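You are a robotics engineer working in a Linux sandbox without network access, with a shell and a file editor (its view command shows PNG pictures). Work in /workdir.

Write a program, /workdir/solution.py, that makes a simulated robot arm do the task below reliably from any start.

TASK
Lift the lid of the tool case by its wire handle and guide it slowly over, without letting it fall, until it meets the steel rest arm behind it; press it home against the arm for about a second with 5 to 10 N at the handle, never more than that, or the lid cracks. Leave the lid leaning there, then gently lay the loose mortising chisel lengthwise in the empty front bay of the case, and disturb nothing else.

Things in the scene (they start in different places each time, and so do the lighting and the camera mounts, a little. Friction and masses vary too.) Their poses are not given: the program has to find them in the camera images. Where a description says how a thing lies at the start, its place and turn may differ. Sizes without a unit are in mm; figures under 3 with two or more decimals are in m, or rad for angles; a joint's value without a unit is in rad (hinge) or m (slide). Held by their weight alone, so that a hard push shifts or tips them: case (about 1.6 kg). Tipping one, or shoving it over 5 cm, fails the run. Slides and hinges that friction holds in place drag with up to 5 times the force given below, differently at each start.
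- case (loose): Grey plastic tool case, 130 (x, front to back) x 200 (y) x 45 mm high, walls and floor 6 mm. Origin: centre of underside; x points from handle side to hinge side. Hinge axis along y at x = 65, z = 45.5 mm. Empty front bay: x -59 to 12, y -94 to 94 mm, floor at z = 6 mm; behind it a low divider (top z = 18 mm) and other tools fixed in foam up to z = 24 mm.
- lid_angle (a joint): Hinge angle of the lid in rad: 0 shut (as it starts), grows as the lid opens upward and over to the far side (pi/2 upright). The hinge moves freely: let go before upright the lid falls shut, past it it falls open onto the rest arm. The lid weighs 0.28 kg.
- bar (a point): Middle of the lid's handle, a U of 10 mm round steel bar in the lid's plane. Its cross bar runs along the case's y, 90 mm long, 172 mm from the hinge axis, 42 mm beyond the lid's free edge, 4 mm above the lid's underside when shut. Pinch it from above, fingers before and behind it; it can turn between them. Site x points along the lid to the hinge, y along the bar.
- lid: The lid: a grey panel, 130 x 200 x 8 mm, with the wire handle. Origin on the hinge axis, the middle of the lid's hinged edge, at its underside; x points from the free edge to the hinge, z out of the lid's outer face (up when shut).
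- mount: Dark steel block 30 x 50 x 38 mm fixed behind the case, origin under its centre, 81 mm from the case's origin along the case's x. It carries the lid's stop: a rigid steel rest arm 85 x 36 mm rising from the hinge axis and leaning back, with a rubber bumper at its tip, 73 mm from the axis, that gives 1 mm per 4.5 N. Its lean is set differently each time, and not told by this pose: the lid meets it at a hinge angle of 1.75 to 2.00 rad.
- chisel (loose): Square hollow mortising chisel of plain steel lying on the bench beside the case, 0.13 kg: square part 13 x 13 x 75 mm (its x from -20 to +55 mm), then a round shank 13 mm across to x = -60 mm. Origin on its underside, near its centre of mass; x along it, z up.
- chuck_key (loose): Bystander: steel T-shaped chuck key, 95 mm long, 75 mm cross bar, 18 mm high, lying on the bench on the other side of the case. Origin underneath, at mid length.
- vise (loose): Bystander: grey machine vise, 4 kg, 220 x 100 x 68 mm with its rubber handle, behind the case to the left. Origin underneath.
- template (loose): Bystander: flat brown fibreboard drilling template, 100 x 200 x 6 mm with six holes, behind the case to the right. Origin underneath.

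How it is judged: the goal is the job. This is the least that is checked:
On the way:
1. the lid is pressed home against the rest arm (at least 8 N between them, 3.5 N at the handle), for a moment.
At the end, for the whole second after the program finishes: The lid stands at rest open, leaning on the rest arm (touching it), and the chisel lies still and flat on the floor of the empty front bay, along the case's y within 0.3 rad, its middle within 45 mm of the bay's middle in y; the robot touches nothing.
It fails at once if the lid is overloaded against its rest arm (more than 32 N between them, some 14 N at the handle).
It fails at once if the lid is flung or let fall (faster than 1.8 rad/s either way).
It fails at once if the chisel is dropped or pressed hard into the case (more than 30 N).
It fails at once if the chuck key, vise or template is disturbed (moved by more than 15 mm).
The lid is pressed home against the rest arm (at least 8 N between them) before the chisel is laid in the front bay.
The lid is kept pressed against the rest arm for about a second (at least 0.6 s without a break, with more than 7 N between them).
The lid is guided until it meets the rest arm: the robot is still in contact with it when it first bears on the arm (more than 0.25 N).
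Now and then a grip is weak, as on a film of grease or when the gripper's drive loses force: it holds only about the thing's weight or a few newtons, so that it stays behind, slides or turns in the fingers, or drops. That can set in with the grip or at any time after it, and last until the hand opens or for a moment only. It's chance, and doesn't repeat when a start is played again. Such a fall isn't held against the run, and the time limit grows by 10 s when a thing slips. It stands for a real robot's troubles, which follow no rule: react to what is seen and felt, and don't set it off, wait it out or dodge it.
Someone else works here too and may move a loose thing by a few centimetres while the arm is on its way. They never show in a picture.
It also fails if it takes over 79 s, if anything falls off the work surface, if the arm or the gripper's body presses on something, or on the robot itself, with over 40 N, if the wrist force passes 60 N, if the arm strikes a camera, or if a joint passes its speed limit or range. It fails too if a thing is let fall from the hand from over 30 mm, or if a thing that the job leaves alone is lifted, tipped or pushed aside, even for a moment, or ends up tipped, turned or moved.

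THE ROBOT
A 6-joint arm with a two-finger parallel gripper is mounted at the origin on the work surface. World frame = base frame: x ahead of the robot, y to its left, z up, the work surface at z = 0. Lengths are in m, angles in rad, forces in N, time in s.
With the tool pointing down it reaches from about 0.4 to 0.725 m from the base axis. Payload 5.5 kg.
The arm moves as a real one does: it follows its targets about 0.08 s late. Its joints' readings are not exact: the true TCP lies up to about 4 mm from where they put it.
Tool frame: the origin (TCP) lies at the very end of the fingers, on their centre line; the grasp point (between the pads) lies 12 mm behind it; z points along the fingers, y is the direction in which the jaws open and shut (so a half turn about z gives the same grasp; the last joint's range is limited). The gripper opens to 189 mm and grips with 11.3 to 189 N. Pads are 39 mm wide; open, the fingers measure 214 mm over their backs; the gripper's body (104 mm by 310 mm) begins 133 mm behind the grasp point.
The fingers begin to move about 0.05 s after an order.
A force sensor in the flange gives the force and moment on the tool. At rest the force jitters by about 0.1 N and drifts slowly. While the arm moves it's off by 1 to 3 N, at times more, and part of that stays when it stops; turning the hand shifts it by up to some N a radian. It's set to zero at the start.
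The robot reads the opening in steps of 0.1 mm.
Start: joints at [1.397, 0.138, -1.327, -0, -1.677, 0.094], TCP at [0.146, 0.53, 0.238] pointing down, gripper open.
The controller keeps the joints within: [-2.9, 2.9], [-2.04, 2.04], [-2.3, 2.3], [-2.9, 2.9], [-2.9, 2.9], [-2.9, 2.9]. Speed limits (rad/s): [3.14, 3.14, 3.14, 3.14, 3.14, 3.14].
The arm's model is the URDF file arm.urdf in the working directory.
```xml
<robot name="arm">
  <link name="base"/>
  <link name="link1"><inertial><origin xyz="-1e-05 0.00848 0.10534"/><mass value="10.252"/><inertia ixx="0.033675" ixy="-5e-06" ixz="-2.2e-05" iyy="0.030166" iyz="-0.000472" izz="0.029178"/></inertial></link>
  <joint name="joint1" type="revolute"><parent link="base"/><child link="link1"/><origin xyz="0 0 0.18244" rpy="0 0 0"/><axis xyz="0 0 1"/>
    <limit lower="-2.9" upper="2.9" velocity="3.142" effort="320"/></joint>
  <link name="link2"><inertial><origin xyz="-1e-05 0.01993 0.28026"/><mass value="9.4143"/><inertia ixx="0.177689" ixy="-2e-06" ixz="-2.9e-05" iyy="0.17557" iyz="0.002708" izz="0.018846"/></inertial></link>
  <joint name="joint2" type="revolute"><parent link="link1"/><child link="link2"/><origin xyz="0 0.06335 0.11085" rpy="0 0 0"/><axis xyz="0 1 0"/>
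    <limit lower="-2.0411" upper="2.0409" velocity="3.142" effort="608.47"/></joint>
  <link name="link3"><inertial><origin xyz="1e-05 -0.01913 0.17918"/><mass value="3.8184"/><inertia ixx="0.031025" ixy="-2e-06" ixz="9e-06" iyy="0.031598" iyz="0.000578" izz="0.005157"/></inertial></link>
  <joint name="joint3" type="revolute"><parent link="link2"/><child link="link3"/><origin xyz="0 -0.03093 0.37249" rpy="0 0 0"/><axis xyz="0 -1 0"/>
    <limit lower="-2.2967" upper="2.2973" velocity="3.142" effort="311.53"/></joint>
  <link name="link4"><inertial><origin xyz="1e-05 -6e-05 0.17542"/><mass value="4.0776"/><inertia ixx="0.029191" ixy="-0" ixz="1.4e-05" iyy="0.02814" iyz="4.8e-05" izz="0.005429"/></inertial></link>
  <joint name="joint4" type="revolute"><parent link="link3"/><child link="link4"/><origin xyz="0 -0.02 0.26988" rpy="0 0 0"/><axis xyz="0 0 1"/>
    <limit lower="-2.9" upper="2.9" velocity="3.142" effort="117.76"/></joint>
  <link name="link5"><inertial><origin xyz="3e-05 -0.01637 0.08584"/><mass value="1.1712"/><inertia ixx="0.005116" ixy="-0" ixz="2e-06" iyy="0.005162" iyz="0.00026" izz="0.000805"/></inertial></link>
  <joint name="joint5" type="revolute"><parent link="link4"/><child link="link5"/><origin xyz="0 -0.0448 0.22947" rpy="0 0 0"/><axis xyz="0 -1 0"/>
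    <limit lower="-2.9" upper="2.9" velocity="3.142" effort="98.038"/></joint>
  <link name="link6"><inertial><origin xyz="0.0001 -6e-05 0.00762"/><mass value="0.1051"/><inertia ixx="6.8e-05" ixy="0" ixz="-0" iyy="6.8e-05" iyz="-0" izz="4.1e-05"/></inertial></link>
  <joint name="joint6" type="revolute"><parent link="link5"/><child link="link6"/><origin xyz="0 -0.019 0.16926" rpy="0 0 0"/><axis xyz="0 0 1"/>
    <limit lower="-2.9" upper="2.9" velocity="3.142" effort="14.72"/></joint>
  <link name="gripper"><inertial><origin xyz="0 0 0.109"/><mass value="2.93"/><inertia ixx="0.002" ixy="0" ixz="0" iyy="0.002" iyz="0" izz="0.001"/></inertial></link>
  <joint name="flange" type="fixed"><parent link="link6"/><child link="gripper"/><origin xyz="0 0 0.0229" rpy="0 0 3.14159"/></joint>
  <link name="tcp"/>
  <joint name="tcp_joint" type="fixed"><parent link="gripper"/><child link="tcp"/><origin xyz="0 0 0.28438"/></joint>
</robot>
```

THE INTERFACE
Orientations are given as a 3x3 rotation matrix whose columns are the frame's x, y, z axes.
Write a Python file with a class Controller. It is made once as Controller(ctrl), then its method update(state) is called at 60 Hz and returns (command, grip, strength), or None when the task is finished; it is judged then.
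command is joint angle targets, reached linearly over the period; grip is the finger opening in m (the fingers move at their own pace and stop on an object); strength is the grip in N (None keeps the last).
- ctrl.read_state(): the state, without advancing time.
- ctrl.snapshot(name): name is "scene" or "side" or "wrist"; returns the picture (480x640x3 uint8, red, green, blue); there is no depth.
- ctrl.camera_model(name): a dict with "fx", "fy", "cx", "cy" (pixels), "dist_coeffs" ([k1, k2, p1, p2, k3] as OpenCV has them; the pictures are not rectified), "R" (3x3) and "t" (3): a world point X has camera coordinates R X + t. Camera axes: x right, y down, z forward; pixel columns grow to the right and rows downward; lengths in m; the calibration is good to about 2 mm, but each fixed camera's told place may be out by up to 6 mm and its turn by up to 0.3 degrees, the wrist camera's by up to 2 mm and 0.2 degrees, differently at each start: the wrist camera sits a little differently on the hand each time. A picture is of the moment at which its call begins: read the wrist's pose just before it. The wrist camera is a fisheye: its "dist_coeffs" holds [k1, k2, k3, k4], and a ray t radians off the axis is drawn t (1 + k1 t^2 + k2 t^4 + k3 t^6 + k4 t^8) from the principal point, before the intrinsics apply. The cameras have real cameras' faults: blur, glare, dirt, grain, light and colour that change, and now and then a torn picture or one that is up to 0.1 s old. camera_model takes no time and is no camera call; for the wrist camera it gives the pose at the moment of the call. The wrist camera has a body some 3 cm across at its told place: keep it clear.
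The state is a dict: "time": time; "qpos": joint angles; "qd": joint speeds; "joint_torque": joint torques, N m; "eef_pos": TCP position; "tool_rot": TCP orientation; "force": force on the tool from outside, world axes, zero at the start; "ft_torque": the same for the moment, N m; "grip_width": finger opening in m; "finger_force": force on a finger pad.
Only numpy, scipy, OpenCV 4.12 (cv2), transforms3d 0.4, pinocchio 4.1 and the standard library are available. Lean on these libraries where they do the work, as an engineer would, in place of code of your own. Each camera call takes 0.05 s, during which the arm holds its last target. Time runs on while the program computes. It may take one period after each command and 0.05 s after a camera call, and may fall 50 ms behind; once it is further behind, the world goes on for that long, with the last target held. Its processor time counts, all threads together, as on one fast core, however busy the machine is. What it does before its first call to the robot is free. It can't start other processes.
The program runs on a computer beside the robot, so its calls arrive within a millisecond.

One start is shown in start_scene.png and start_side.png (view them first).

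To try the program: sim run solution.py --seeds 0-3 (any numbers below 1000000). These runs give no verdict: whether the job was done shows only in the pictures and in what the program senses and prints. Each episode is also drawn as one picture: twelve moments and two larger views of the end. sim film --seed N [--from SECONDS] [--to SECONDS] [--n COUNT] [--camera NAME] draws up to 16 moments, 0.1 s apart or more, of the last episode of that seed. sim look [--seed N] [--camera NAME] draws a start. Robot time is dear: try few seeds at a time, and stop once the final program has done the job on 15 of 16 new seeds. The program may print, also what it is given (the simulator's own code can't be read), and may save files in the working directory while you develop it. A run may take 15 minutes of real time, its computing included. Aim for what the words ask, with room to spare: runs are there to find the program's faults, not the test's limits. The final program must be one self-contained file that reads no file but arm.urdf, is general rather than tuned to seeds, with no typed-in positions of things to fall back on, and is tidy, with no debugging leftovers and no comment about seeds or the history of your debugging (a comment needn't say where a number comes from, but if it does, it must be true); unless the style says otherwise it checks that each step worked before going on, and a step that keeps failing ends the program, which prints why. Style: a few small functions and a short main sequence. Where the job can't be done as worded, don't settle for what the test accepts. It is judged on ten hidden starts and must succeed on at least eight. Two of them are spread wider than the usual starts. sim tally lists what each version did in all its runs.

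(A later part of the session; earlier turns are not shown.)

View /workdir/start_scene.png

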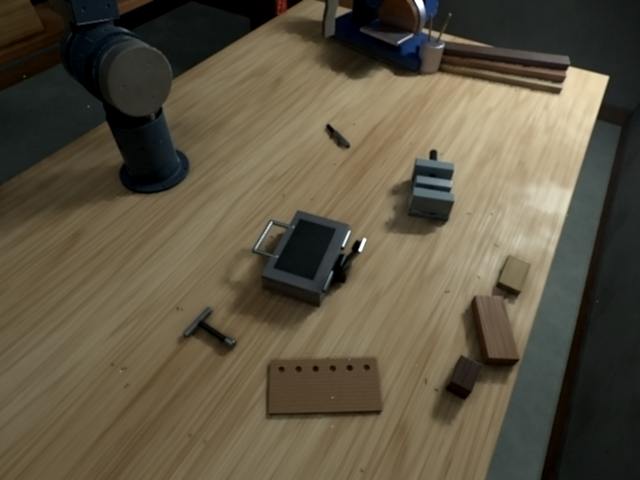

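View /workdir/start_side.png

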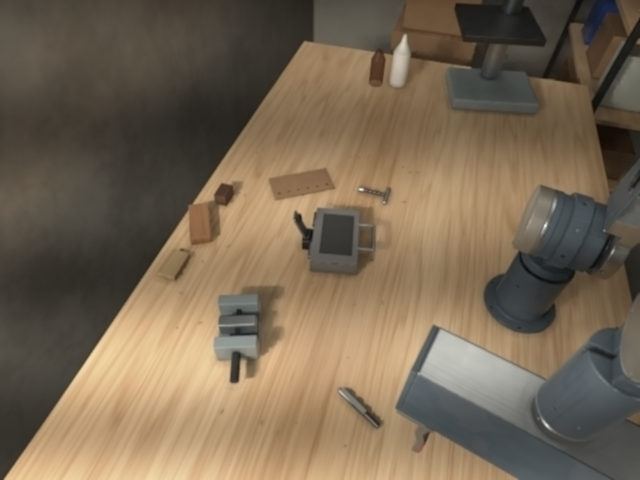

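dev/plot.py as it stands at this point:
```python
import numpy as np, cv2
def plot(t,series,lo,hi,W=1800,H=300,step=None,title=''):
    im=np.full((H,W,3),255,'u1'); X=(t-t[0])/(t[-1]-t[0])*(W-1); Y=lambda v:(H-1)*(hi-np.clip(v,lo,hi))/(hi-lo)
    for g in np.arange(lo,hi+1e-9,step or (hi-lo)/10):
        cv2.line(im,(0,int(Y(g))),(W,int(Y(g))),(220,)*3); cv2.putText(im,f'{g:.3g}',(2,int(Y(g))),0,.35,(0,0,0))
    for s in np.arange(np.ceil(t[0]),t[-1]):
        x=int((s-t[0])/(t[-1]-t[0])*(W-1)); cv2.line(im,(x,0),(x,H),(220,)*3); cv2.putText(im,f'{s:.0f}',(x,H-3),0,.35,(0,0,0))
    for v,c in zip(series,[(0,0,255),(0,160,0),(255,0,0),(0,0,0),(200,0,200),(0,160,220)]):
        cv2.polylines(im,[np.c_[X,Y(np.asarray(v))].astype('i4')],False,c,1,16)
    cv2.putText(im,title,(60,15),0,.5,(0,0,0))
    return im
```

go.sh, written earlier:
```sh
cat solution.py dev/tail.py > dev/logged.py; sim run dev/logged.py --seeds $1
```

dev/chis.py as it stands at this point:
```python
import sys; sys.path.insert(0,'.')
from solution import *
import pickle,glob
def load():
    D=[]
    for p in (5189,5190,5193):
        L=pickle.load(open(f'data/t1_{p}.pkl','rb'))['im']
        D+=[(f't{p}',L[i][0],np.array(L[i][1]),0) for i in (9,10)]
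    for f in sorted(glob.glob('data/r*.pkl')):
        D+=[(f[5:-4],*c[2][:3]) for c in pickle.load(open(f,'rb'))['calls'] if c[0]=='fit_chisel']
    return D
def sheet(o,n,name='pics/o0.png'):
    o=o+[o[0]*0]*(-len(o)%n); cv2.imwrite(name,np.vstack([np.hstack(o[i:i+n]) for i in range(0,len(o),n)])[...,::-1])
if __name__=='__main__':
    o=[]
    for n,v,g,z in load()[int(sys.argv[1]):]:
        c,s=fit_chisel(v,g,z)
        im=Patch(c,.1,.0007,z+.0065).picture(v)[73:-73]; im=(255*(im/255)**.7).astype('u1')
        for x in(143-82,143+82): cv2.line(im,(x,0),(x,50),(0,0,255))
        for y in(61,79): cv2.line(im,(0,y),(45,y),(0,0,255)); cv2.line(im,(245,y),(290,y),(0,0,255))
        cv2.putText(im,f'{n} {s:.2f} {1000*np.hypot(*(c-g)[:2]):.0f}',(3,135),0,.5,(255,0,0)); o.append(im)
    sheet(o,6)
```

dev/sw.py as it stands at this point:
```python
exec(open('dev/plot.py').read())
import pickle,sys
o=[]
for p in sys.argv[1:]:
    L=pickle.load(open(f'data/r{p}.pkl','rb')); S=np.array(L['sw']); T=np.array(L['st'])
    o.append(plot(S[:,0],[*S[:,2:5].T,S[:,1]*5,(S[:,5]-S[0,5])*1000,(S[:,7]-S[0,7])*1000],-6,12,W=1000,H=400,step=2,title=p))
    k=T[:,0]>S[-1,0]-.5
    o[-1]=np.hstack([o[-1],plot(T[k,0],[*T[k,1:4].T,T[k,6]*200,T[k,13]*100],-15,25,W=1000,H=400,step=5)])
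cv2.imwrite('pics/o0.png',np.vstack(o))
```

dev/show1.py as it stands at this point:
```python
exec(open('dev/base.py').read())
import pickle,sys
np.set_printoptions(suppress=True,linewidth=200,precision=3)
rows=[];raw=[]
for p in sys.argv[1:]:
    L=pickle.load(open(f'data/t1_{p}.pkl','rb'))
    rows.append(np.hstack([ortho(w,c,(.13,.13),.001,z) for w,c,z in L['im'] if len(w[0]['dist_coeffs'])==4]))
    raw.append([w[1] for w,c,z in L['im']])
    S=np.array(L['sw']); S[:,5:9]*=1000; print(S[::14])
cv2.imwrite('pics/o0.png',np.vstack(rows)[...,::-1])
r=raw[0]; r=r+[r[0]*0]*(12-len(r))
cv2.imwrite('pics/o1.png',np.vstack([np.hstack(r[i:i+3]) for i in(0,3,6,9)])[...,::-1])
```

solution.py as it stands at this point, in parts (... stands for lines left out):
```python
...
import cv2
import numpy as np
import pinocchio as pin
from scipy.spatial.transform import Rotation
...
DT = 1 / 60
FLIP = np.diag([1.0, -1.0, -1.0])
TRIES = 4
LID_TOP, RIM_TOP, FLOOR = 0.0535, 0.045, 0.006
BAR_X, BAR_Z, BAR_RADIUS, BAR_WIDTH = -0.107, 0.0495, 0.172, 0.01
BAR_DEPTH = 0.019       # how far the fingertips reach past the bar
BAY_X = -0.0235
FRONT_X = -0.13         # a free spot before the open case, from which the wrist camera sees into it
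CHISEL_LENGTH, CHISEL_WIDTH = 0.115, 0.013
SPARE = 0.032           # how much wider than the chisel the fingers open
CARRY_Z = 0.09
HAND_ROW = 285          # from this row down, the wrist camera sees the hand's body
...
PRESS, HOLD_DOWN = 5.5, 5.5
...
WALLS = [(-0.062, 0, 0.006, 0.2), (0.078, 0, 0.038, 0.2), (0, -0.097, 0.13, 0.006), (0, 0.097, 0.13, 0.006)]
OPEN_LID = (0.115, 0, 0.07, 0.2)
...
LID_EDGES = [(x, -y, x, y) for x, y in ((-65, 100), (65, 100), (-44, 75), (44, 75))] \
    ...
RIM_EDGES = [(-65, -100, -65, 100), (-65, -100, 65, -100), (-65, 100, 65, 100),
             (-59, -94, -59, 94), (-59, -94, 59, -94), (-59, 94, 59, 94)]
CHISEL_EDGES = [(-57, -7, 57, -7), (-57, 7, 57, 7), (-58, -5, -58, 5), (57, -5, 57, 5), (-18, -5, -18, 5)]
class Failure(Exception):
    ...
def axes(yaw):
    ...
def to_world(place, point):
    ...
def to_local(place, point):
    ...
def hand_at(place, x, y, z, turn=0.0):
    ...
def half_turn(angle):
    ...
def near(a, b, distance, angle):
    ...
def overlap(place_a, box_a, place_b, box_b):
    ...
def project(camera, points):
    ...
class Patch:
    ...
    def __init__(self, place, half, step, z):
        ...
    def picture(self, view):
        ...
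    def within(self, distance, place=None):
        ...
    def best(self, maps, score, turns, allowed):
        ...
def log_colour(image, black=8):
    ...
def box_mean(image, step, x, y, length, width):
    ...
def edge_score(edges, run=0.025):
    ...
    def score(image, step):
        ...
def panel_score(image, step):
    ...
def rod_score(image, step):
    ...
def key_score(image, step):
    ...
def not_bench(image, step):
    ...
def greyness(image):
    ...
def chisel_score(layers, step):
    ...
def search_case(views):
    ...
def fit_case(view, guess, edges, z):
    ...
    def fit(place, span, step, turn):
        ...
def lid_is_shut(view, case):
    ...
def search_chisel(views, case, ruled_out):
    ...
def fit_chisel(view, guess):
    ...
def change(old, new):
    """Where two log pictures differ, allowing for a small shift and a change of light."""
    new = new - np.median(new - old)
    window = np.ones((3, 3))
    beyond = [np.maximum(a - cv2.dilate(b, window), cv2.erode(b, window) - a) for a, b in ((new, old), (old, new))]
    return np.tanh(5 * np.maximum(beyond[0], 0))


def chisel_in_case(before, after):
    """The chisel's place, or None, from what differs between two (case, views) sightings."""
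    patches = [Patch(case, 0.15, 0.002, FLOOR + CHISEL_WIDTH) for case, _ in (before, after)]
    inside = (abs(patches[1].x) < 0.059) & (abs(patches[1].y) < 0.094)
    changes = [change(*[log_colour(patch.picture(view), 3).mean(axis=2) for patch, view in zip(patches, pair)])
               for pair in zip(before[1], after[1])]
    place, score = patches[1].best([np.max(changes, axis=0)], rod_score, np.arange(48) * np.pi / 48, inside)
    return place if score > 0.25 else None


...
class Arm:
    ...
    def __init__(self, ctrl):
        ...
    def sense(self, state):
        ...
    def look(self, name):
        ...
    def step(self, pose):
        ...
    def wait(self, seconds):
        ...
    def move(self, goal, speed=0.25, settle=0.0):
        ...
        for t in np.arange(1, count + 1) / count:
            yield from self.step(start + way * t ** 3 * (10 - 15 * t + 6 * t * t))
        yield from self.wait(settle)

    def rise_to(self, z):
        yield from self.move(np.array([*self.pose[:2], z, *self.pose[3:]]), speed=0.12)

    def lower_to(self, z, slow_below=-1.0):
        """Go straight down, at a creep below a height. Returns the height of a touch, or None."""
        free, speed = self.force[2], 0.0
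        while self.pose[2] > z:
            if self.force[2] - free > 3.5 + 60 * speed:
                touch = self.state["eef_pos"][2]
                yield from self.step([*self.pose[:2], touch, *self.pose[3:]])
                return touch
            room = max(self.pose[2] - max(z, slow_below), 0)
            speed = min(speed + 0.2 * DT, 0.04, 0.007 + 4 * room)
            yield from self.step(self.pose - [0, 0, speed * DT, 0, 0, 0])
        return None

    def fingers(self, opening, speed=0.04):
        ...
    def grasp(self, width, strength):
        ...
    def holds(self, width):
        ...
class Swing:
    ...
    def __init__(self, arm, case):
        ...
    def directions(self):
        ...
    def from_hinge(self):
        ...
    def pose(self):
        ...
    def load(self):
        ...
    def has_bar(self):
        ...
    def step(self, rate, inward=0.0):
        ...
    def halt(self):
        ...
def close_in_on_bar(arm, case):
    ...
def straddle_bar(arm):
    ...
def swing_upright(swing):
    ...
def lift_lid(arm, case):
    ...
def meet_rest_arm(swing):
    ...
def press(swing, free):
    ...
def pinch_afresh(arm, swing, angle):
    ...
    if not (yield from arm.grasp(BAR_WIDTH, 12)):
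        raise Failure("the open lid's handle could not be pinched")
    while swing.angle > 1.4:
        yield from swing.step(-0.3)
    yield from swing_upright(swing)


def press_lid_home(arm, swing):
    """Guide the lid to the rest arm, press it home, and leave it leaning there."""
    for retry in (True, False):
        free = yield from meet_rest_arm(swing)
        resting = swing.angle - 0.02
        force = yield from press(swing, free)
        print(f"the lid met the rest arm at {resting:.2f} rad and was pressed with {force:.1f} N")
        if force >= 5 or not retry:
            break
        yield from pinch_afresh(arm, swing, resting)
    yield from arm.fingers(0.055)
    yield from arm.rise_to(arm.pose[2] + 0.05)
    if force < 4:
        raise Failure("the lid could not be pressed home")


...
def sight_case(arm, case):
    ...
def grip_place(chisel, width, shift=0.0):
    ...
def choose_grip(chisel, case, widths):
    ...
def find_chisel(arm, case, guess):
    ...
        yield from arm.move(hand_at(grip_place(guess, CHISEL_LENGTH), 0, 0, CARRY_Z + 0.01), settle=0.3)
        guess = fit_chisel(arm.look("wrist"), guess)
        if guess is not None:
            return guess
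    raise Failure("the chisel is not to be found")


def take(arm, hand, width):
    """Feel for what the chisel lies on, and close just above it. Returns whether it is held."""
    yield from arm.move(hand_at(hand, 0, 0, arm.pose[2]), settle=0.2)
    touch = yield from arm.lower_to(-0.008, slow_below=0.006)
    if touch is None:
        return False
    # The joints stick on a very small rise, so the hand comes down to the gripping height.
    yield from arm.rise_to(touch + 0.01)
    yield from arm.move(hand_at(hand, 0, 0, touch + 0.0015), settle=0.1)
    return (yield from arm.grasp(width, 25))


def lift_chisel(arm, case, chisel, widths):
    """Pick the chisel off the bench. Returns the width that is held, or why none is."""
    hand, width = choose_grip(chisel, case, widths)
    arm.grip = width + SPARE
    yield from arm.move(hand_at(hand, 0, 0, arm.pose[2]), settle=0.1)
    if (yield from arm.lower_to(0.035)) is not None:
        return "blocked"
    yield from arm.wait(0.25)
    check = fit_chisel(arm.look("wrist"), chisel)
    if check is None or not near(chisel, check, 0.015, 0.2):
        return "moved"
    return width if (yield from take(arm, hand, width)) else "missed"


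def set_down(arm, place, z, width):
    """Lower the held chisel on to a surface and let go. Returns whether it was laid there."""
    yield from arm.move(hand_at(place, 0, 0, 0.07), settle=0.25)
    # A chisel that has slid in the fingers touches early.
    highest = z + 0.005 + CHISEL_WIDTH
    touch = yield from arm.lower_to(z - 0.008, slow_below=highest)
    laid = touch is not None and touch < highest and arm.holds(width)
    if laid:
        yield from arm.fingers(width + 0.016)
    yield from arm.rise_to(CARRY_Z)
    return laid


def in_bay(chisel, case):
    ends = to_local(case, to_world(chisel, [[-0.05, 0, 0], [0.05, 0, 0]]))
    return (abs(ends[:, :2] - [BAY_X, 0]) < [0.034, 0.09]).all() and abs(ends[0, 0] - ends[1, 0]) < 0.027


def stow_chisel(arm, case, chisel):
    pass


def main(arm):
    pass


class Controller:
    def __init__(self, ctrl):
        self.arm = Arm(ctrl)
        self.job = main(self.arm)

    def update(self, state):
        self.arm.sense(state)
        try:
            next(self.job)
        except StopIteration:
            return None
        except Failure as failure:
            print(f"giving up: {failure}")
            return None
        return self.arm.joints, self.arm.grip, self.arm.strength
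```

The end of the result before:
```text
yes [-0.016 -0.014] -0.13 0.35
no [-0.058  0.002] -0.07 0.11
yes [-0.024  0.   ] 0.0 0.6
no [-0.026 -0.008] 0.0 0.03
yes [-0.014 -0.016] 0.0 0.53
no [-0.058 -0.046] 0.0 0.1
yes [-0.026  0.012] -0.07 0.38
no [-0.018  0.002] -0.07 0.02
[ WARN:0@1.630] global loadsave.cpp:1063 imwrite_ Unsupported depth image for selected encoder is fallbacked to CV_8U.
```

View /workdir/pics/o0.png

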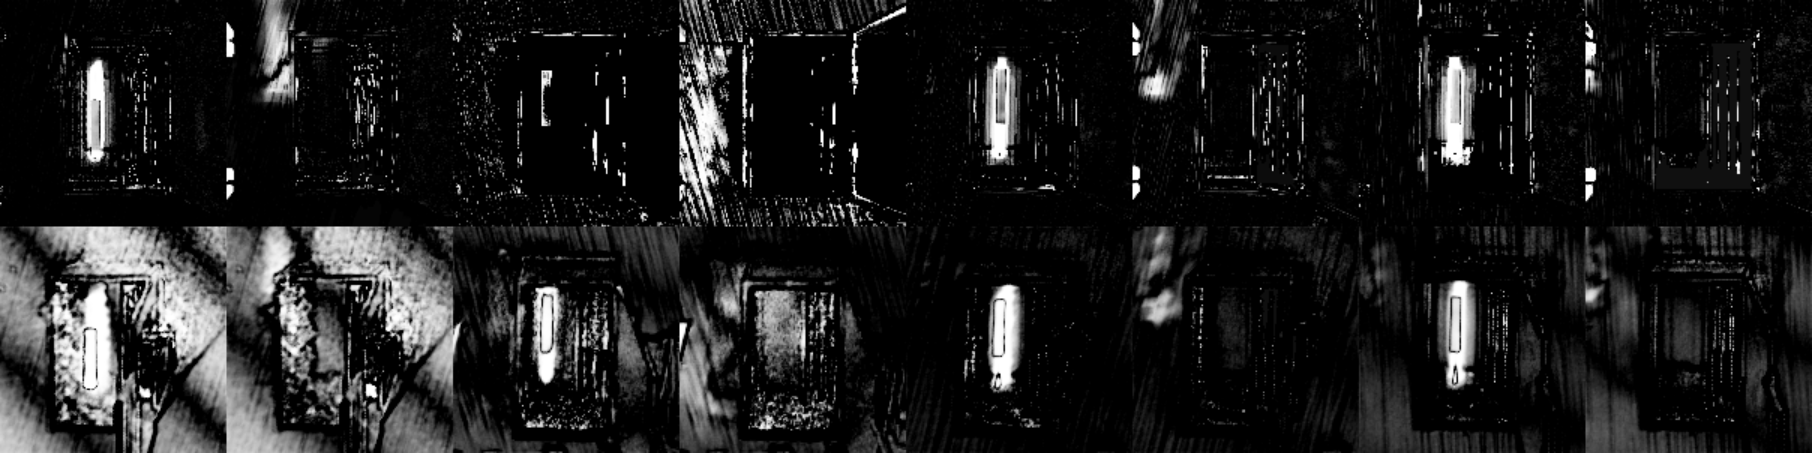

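```bash
cd /workdir; python3 - <<'E'
s=open('solution.py').read()
def rep(a,b):
    global s
    assert s.count(a)==1,a
    s=s.replace(a,b)
def between(a,b,new):
    global s
    i=s.index(a); j=s.index(b,i); s=s[:i]+new+s[j:]
between("    beyond = [np.max","\n\ndef chisel_in_case",'''    beyond = np.maximum(new - cv2.dilate(old, window), cv2.erode(old, window) - new)
    return np.tanh(5 * np.maximum(beyond, 0))
''')
rep("score > 0.25 else","score > 0.22 else")
between("    def lower_to","            if self.force[2]",'''    def lower_to(self, z, slow_below=-1.0, holding=None):
        """Go straight down, at a creep below a height, and stop early if a held width is lost.

        Returns the height at which something was touched, or None.
        """
        free, speed = self.force[2], 0.0
        while self.pose[2] > z and (holding is None or self.holds(holding)):
''')
rep("def press_lid_home(arm, swing):","def press_lid_home(arm, case, swing):")
rep('''    yield from arm.fingers(0.055)
    yield from arm.rise_to(arm.pose[2] + 0.05)
''','''    yield from arm.fingers(0.065)
    yield from arm.rise_to(arm.pose[2] + 0.05)
    yield from arm.move(hand_at(case, -0.02, 0, arm.pose[2], np.pi / 4))
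''')
between("def take(","class Controller",'''def take(arm, hand, width):
    """Feel for what the chisel lies on, and close just above it."""
    yield from arm.move(hand_at(hand, 0, 0, arm.pose[2]), settle=0.2)
    touch = yield from arm.lower_to(-0.008, slow_below=0.006)
    if touch is not None:
        # The joints stick on a very small rise, so the hand comes down to the gripping height.
        yield from arm.rise_to(touch + 0.01)
        yield from arm.move(hand_at(hand, 0, 0, touch + 0.0015), settle=0.1)
        if not (yield from arm.grasp(width, 25)):
            yield from arm.fingers(width + SPARE)


def set_down(arm, place, z, width):
    """Lower the held chisel on to a surface and let go. Returns whether it was laid there."""
    yield from arm.move(hand_at(place, 0, 0, 0.07), settle=0.25)
    highest = z + 0.005 + CHISEL_WIDTH      # a chisel that has slid in the fingers touches early
    touch = yield from arm.lower_to(z - 0.008, slow_below=highest, holding=width)
    laid = touch is not None and touch < highest and arm.holds(width)
    if laid:
        yield from arm.fingers(width + 0.016)
    yield from arm.rise_to(CARRY_Z)
    return laid


def fetch_chisel(arm, case, guess):
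    """Lift the chisel by its ends. If they are hemmed in, first move it clear by its sides."""
    widths = [CHISEL_LENGTH, CHISEL_WIDTH]
    for _ in range(TRIES):
        guess = yield from find_chisel(arm, case, guess)
        hand, width = choose_grip(guess, case, widths)
        arm.grip = width + SPARE
        yield from arm.move(hand_at(hand, 0, 0, CARRY_Z), settle=0.2)
        if (yield from arm.lower_to(0.035)) is None:
            yield from arm.wait(0.25)
            check = fit_chisel(arm.look("wrist"), guess)
            if check is not None and near(guess, check, 0.018, 0.25):
                yield from take(arm, hand, width)
        else:
            widths.reverse()
        yield from arm.rise_to(CARRY_Z)
        if not arm.holds(width):
            print("the chisel was missed or slipped out")
        elif width == CHISEL_LENGTH:
            return
        else:
            guess, widths = hand_at(case, FRONT_X, 0, 0, np.pi / 2)[[0, 1, 3]], [CHISEL_LENGTH, CHISEL_WIDTH]
            yield from set_down(arm, guess, 0, width)
    raise Failure("the chisel could not be picked up")


def fetch_from_case(arm, case, chisel):
    hand, width = choose_grip(chisel, case, [CHISEL_LENGTH])
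    yield from arm.move(hand_at(hand, 0, 0, CARRY_Z))
    yield from take(arm, hand, width)
    yield from arm.rise_to(CARRY_Z)


def in_bay(chisel, case):
    ends = to_local(case, to_world(chisel, [[-0.05, 0, 0], [0.05, 0, 0]]))
    return (abs(ends[:, :2] - [BAY_X, 0]) < [0.034, 0.09]).all() and abs(ends[0, 0] - ends[1, 0]) < 0.027


def lay_in_bay(arm, case):
    """Lay the chisel, if it is still held, in the front bay. Returns whether the floor was felt."""
    for _ in range(TRIES):
        case, _ = yield from sight_case(arm, case)
        if not arm.holds(CHISEL_LENGTH):
            return False
        if (yield from set_down(arm, [*to_world(case, [BAY_X, 0, 0])[:2], case[2]], FLOOR, CHISEL_LENGTH)):
            return True
    raise Failure("the chisel does not reach the bay's floor")


def stow_chisel(arm, case, guess):
    """Bring the chisel into the front bay, and again from wherever it may fall."""
    empty = yield from sight_case(arm, case)
    case, seen = empty[0], None
    for _ in range(TRIES):
        arm.grip = CHISEL_LENGTH + SPARE
        yield from fetch_chisel(arm, case, guess) if seen is None else fetch_from_case(arm, case, seen)
        laid = yield from lay_in_bay(arm, case)
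        arm.grip = CHISEL_LENGTH + SPARE
        case, views = yield from sight_case(arm, case)
        guess, seen = None, chisel_in_case(empty, (case, views))
        if seen is None and laid:
            return print("the chisel was felt to reach the bay's floor, but the pictures do not show it")
        if seen is not None and in_bay(seen, case):
            return print("the chisel lies in the front bay")
        print("the chisel was lost on the way" if seen is None else "the chisel lies badly in the case")
    raise Failure("the chisel could not be laid in the bay")


# ---------------------------------------------------------------- the job

def main(arm):
    views = [arm.look("scene"), arm.look("side")]
    case = search_case(views)
    chisel = search_chisel(views, case, [])
    case, swing = yield from lift_lid(arm, case)
    yield from press_lid_home(arm, case, swing)
    yield from stow_chisel(arm, case, chisel)


''')
open('solution.py','w').write(s)
E
sed -i 's/c\[2\]\[:3\])/c[2][:2],0)/; s/fit_chisel(v,g,z)/fit_chisel(v,g)/' dev/chis.py
mv data/r*.pkl data/k*.pkl data/old/; sh dev/go.sh 4-11
```

```text
seed 4: ran (44.38 s, 2.18 s of it while the program computed)
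  peaks (forces smoothed over 0.04 s; joint_speed as a share of its limit): {'wrist_N': 11.65, 'joint_speed': 0.69}
  printed:
    [21.9] the lid met the rest arm at 2.03 rad and was pressed with 5.6 N
    [42.7] the chisel was felt to reach the bay's floor, but the pictures do not show it
    [42.7] data/r5865.pkl
seed 5: ran (42.81 s, 2.08 s of it while the program computed)
  peaks (forces smoothed over 0.04 s; joint_speed as a share of its limit): {'wrist_N': 12.57, 'joint_speed': 0.56}
  printed:
    [19.0] the lid met the rest arm at 1.85 rad and was pressed with 5.3 N
    [41.1] the chisel lies in the front bay
    [41.1] data/r5867.pkl
seed 6: ran (42.16 s, 1.76 s of it while the program computed)
  peaks (forces smoothed over 0.04 s; joint_speed as a share of its limit): {'wrist_N': 10.44, 'joint_speed': 0.55}
  printed:
    [18.2] the lid met the rest arm at 1.81 rad and was pressed with 5.3 N
    [40.6] the chisel lies in the front bay
    [40.6] data/r5866.pkl
seed 7: ran (41.53 s, 1.87 s of it while the program computed)
  peaks (forces smoothed over 0.04 s; joint_speed as a share of its limit): {'wrist_N': 12.18, 'joint_speed': 0.57}
  printed:
    [18.2] the lid met the rest arm at 1.82 rad and was pressed with 5.3 N
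    [39.9] the chisel lies in the front bay
    [39.9] data/r5869.pkl
seed 8: ran (41.96 s, 2.04 s of it while the program computed)
  peaks (forces smoothed over 0.04 s; joint_speed as a share of its limit): {'wrist_N': 11.46, 'joint_speed': 0.68}; upsets: ['case was moved 16 mm at 2.8 s']
  printed:
    [18.5] the lid met the rest arm at 1.82 rad and was pressed with 5.3 N
    [40.3] the chisel lies in the front bay
    [40.3] data/r7893.pkl
seed 9: ran (44.46 s, 1.99 s of it while the program computed)
  peaks (forces smoothed over 0.04 s; joint_speed as a share of its limit): {'wrist_N': 9.61, 'joint_speed': 0.53}; upsets: ['case was moved 22 mm at 3.0 s']
  printed:
    [20.5] the lid met the rest arm at 1.98 rad and was pressed with 5.2 N
    [42.8] the chisel lies in the front bay
    [42.8] data/r7949.pkl
seed 10: ran (44.77 s, 2.22 s of it while the program computed)
  peaks (forces smoothed over 0.04 s; joint_speed as a share of its limit): {'wrist_N': 12.78, 'joint_speed': 0.69}
  printed:
    [21.2] the lid met the rest arm at 1.99 rad and was pressed with 5.5 N
    [43.1] the chisel lies in the front bay
    [43.1] data/r7952.pkl
seed 11: ran (44.28 s, 1.73 s of it while the program computed)
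  peaks (forces smoothed over 0.04 s; joint_speed as a share of its limit): {'wrist_N': 12.1, 'joint_speed': 0.53}
  printed:
    [19.8] the lid met the rest arm at 1.83 rad and was pressed with 5.3 N
    [42.7] the chisel lies in the front bay
    [42.7] data/r7955.pkl
seed 4 drawn, picture: /workdir/pics/film_60_4.png
seed 5 drawn, picture: /workdir/pics/film_60_5.png
seed 6 drawn, picture: /workdir/pics/film_60_6.png
seed 7 drawn, picture: /workdir/pics/film_60_7.png
seed 8 drawn, picture: /workdir/pics/film_60_8.png
seed 9 drawn, picture: /workdir/pics/film_60_9.png
seed 10 drawn, picture: /workdir/pics/film_60_10.png
seed 11 drawn, picture: /workdir/pics/film_60_11.png
8 run
```

```bash
cd /workdir; cat > dev/rev.py <<'E'
import sys; sys.path.insert(0,'dev')
from chis import *
from plot import plot
np.set_printoptions(suppress=True,linewidth=200,precision=1)
o=[];pl=[]
for p in sys.argv[1:]:
    L=pickle.load(open(f'data/r{p}.pkl','rb')); C=[c for c in L['calls'] if c[0]=='fit_case']; case=C[-1][3]
    for n,t,pose,v in L['im'][-2:]:
        im=Patch(case,.12,.001,.0125).picture(v); im=(255*(im/255)**.6).astype('u1'); cv2.putText(im,p,(3,15),0,.5,(255,0,0)); o.append(im)
    S=np.array(L['sw']); T=np.array(L['st']); te=S[-1,0]
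    f0=T[(T[:,0]>te+.9)&(T[:,0]<te+1.3),1:4].mean(0); k=(T[:,0]>te-1)&(T[:,0]<te); F=T[k,1:4].mean(0)-f0
    k=(T[:,0]>te-3)&(T[:,0]<te); pk=np.convolve(np.linalg.norm(T[k,1:4]-f0,axis=1),np.ones(3)/3,'valid').max()
    th=S[-1,1]; a=axes(case[2]); ft=-F@a@[np.sin(th),0,np.cos(th)]; fr=F@a@[-np.cos(th),0,np.sin(th)]
    sc=[]; b=Patch.best
    def bb(s,*a):
        r=b(s,*a); sc.append(r[1]); return r
    Patch.best=bb; [chisel_in_case(*c[2]) for c in L['calls'] if c[0]=='chisel_in_case']; Patch.best=b
    print(p,f'tang {ft:.1f} rad {fr:.1f} total {np.linalg.norm(F):.1f} peak {pk:.1f} swingpeak {np.linalg.norm(S[S[:,1]<1.5,2:5],axis=1).max():.1f} case shift',(C[-1][3]-C[0][3])*[1e3,1e3,100],'diff',[round(x,2) for x in sc])
    pl.append(plot(S[:,0],[*S[:,2:5].T,S[:,1]*5,(S[:,5]-S[0,5])*1000,(S[:,7]-S[0,7])*1000],-8,12,W=900,H=250,step=2,title=p)[...,::-1])
sheet(o,8); sheet(pl,2,'pics/o1.png')
E
python3 dev/rev.py 5865 5867 5866 5869 7893 7949 7952 7955
```

View /workdir/pics/o0.png

View /workdir/pics/o1.png

View /workdir/pics/film_60_4.png

```text
5865 tang 6.6 rad 7.1 total 9.8 peak 11.0 swingpeak 7.4 case shift [ 8.6 -2.8  0. ] diff [0.08]
5867 tang 5.9 rad 6.3 total 8.6 peak 8.9 swingpeak 6.3 case shift [ 3.7 -2.5 -0.8] diff [0.43]
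5866 tang 6.0 rad 6.1 total 8.6 peak 8.9 swingpeak 6.4 case shift [ 1.5 -0.6  0. ] diff [0.4]
5869 tang 5.9 rad 6.2 total 8.6 peak 8.9 swingpeak 6.6 case shift [1.7 0.7 0. ] diff [0.55]
7893 tang 6.0 rad 5.7 total 8.3 peak 8.5 swingpeak 6.3 case shift [6.7 2.6 0. ] diff [0.38]
7949 tang 6.2 rad 5.8 total 8.5 peak 8.9 swingpeak 6.6 case shift [ 1.3 -1.8  0. ] diff [0.51]
7952 tang 6.1 rad 6.3 total 8.8 peak 9.2 swingpeak 9.7 case shift [6.  1.8 0. ] diff [0.45]
7955 tang 6.3 rad 7.0 total 9.5 peak 9.8 swingpeak 8.8 case shift [-0.8  0.8  0. ] diff [0.61]
```

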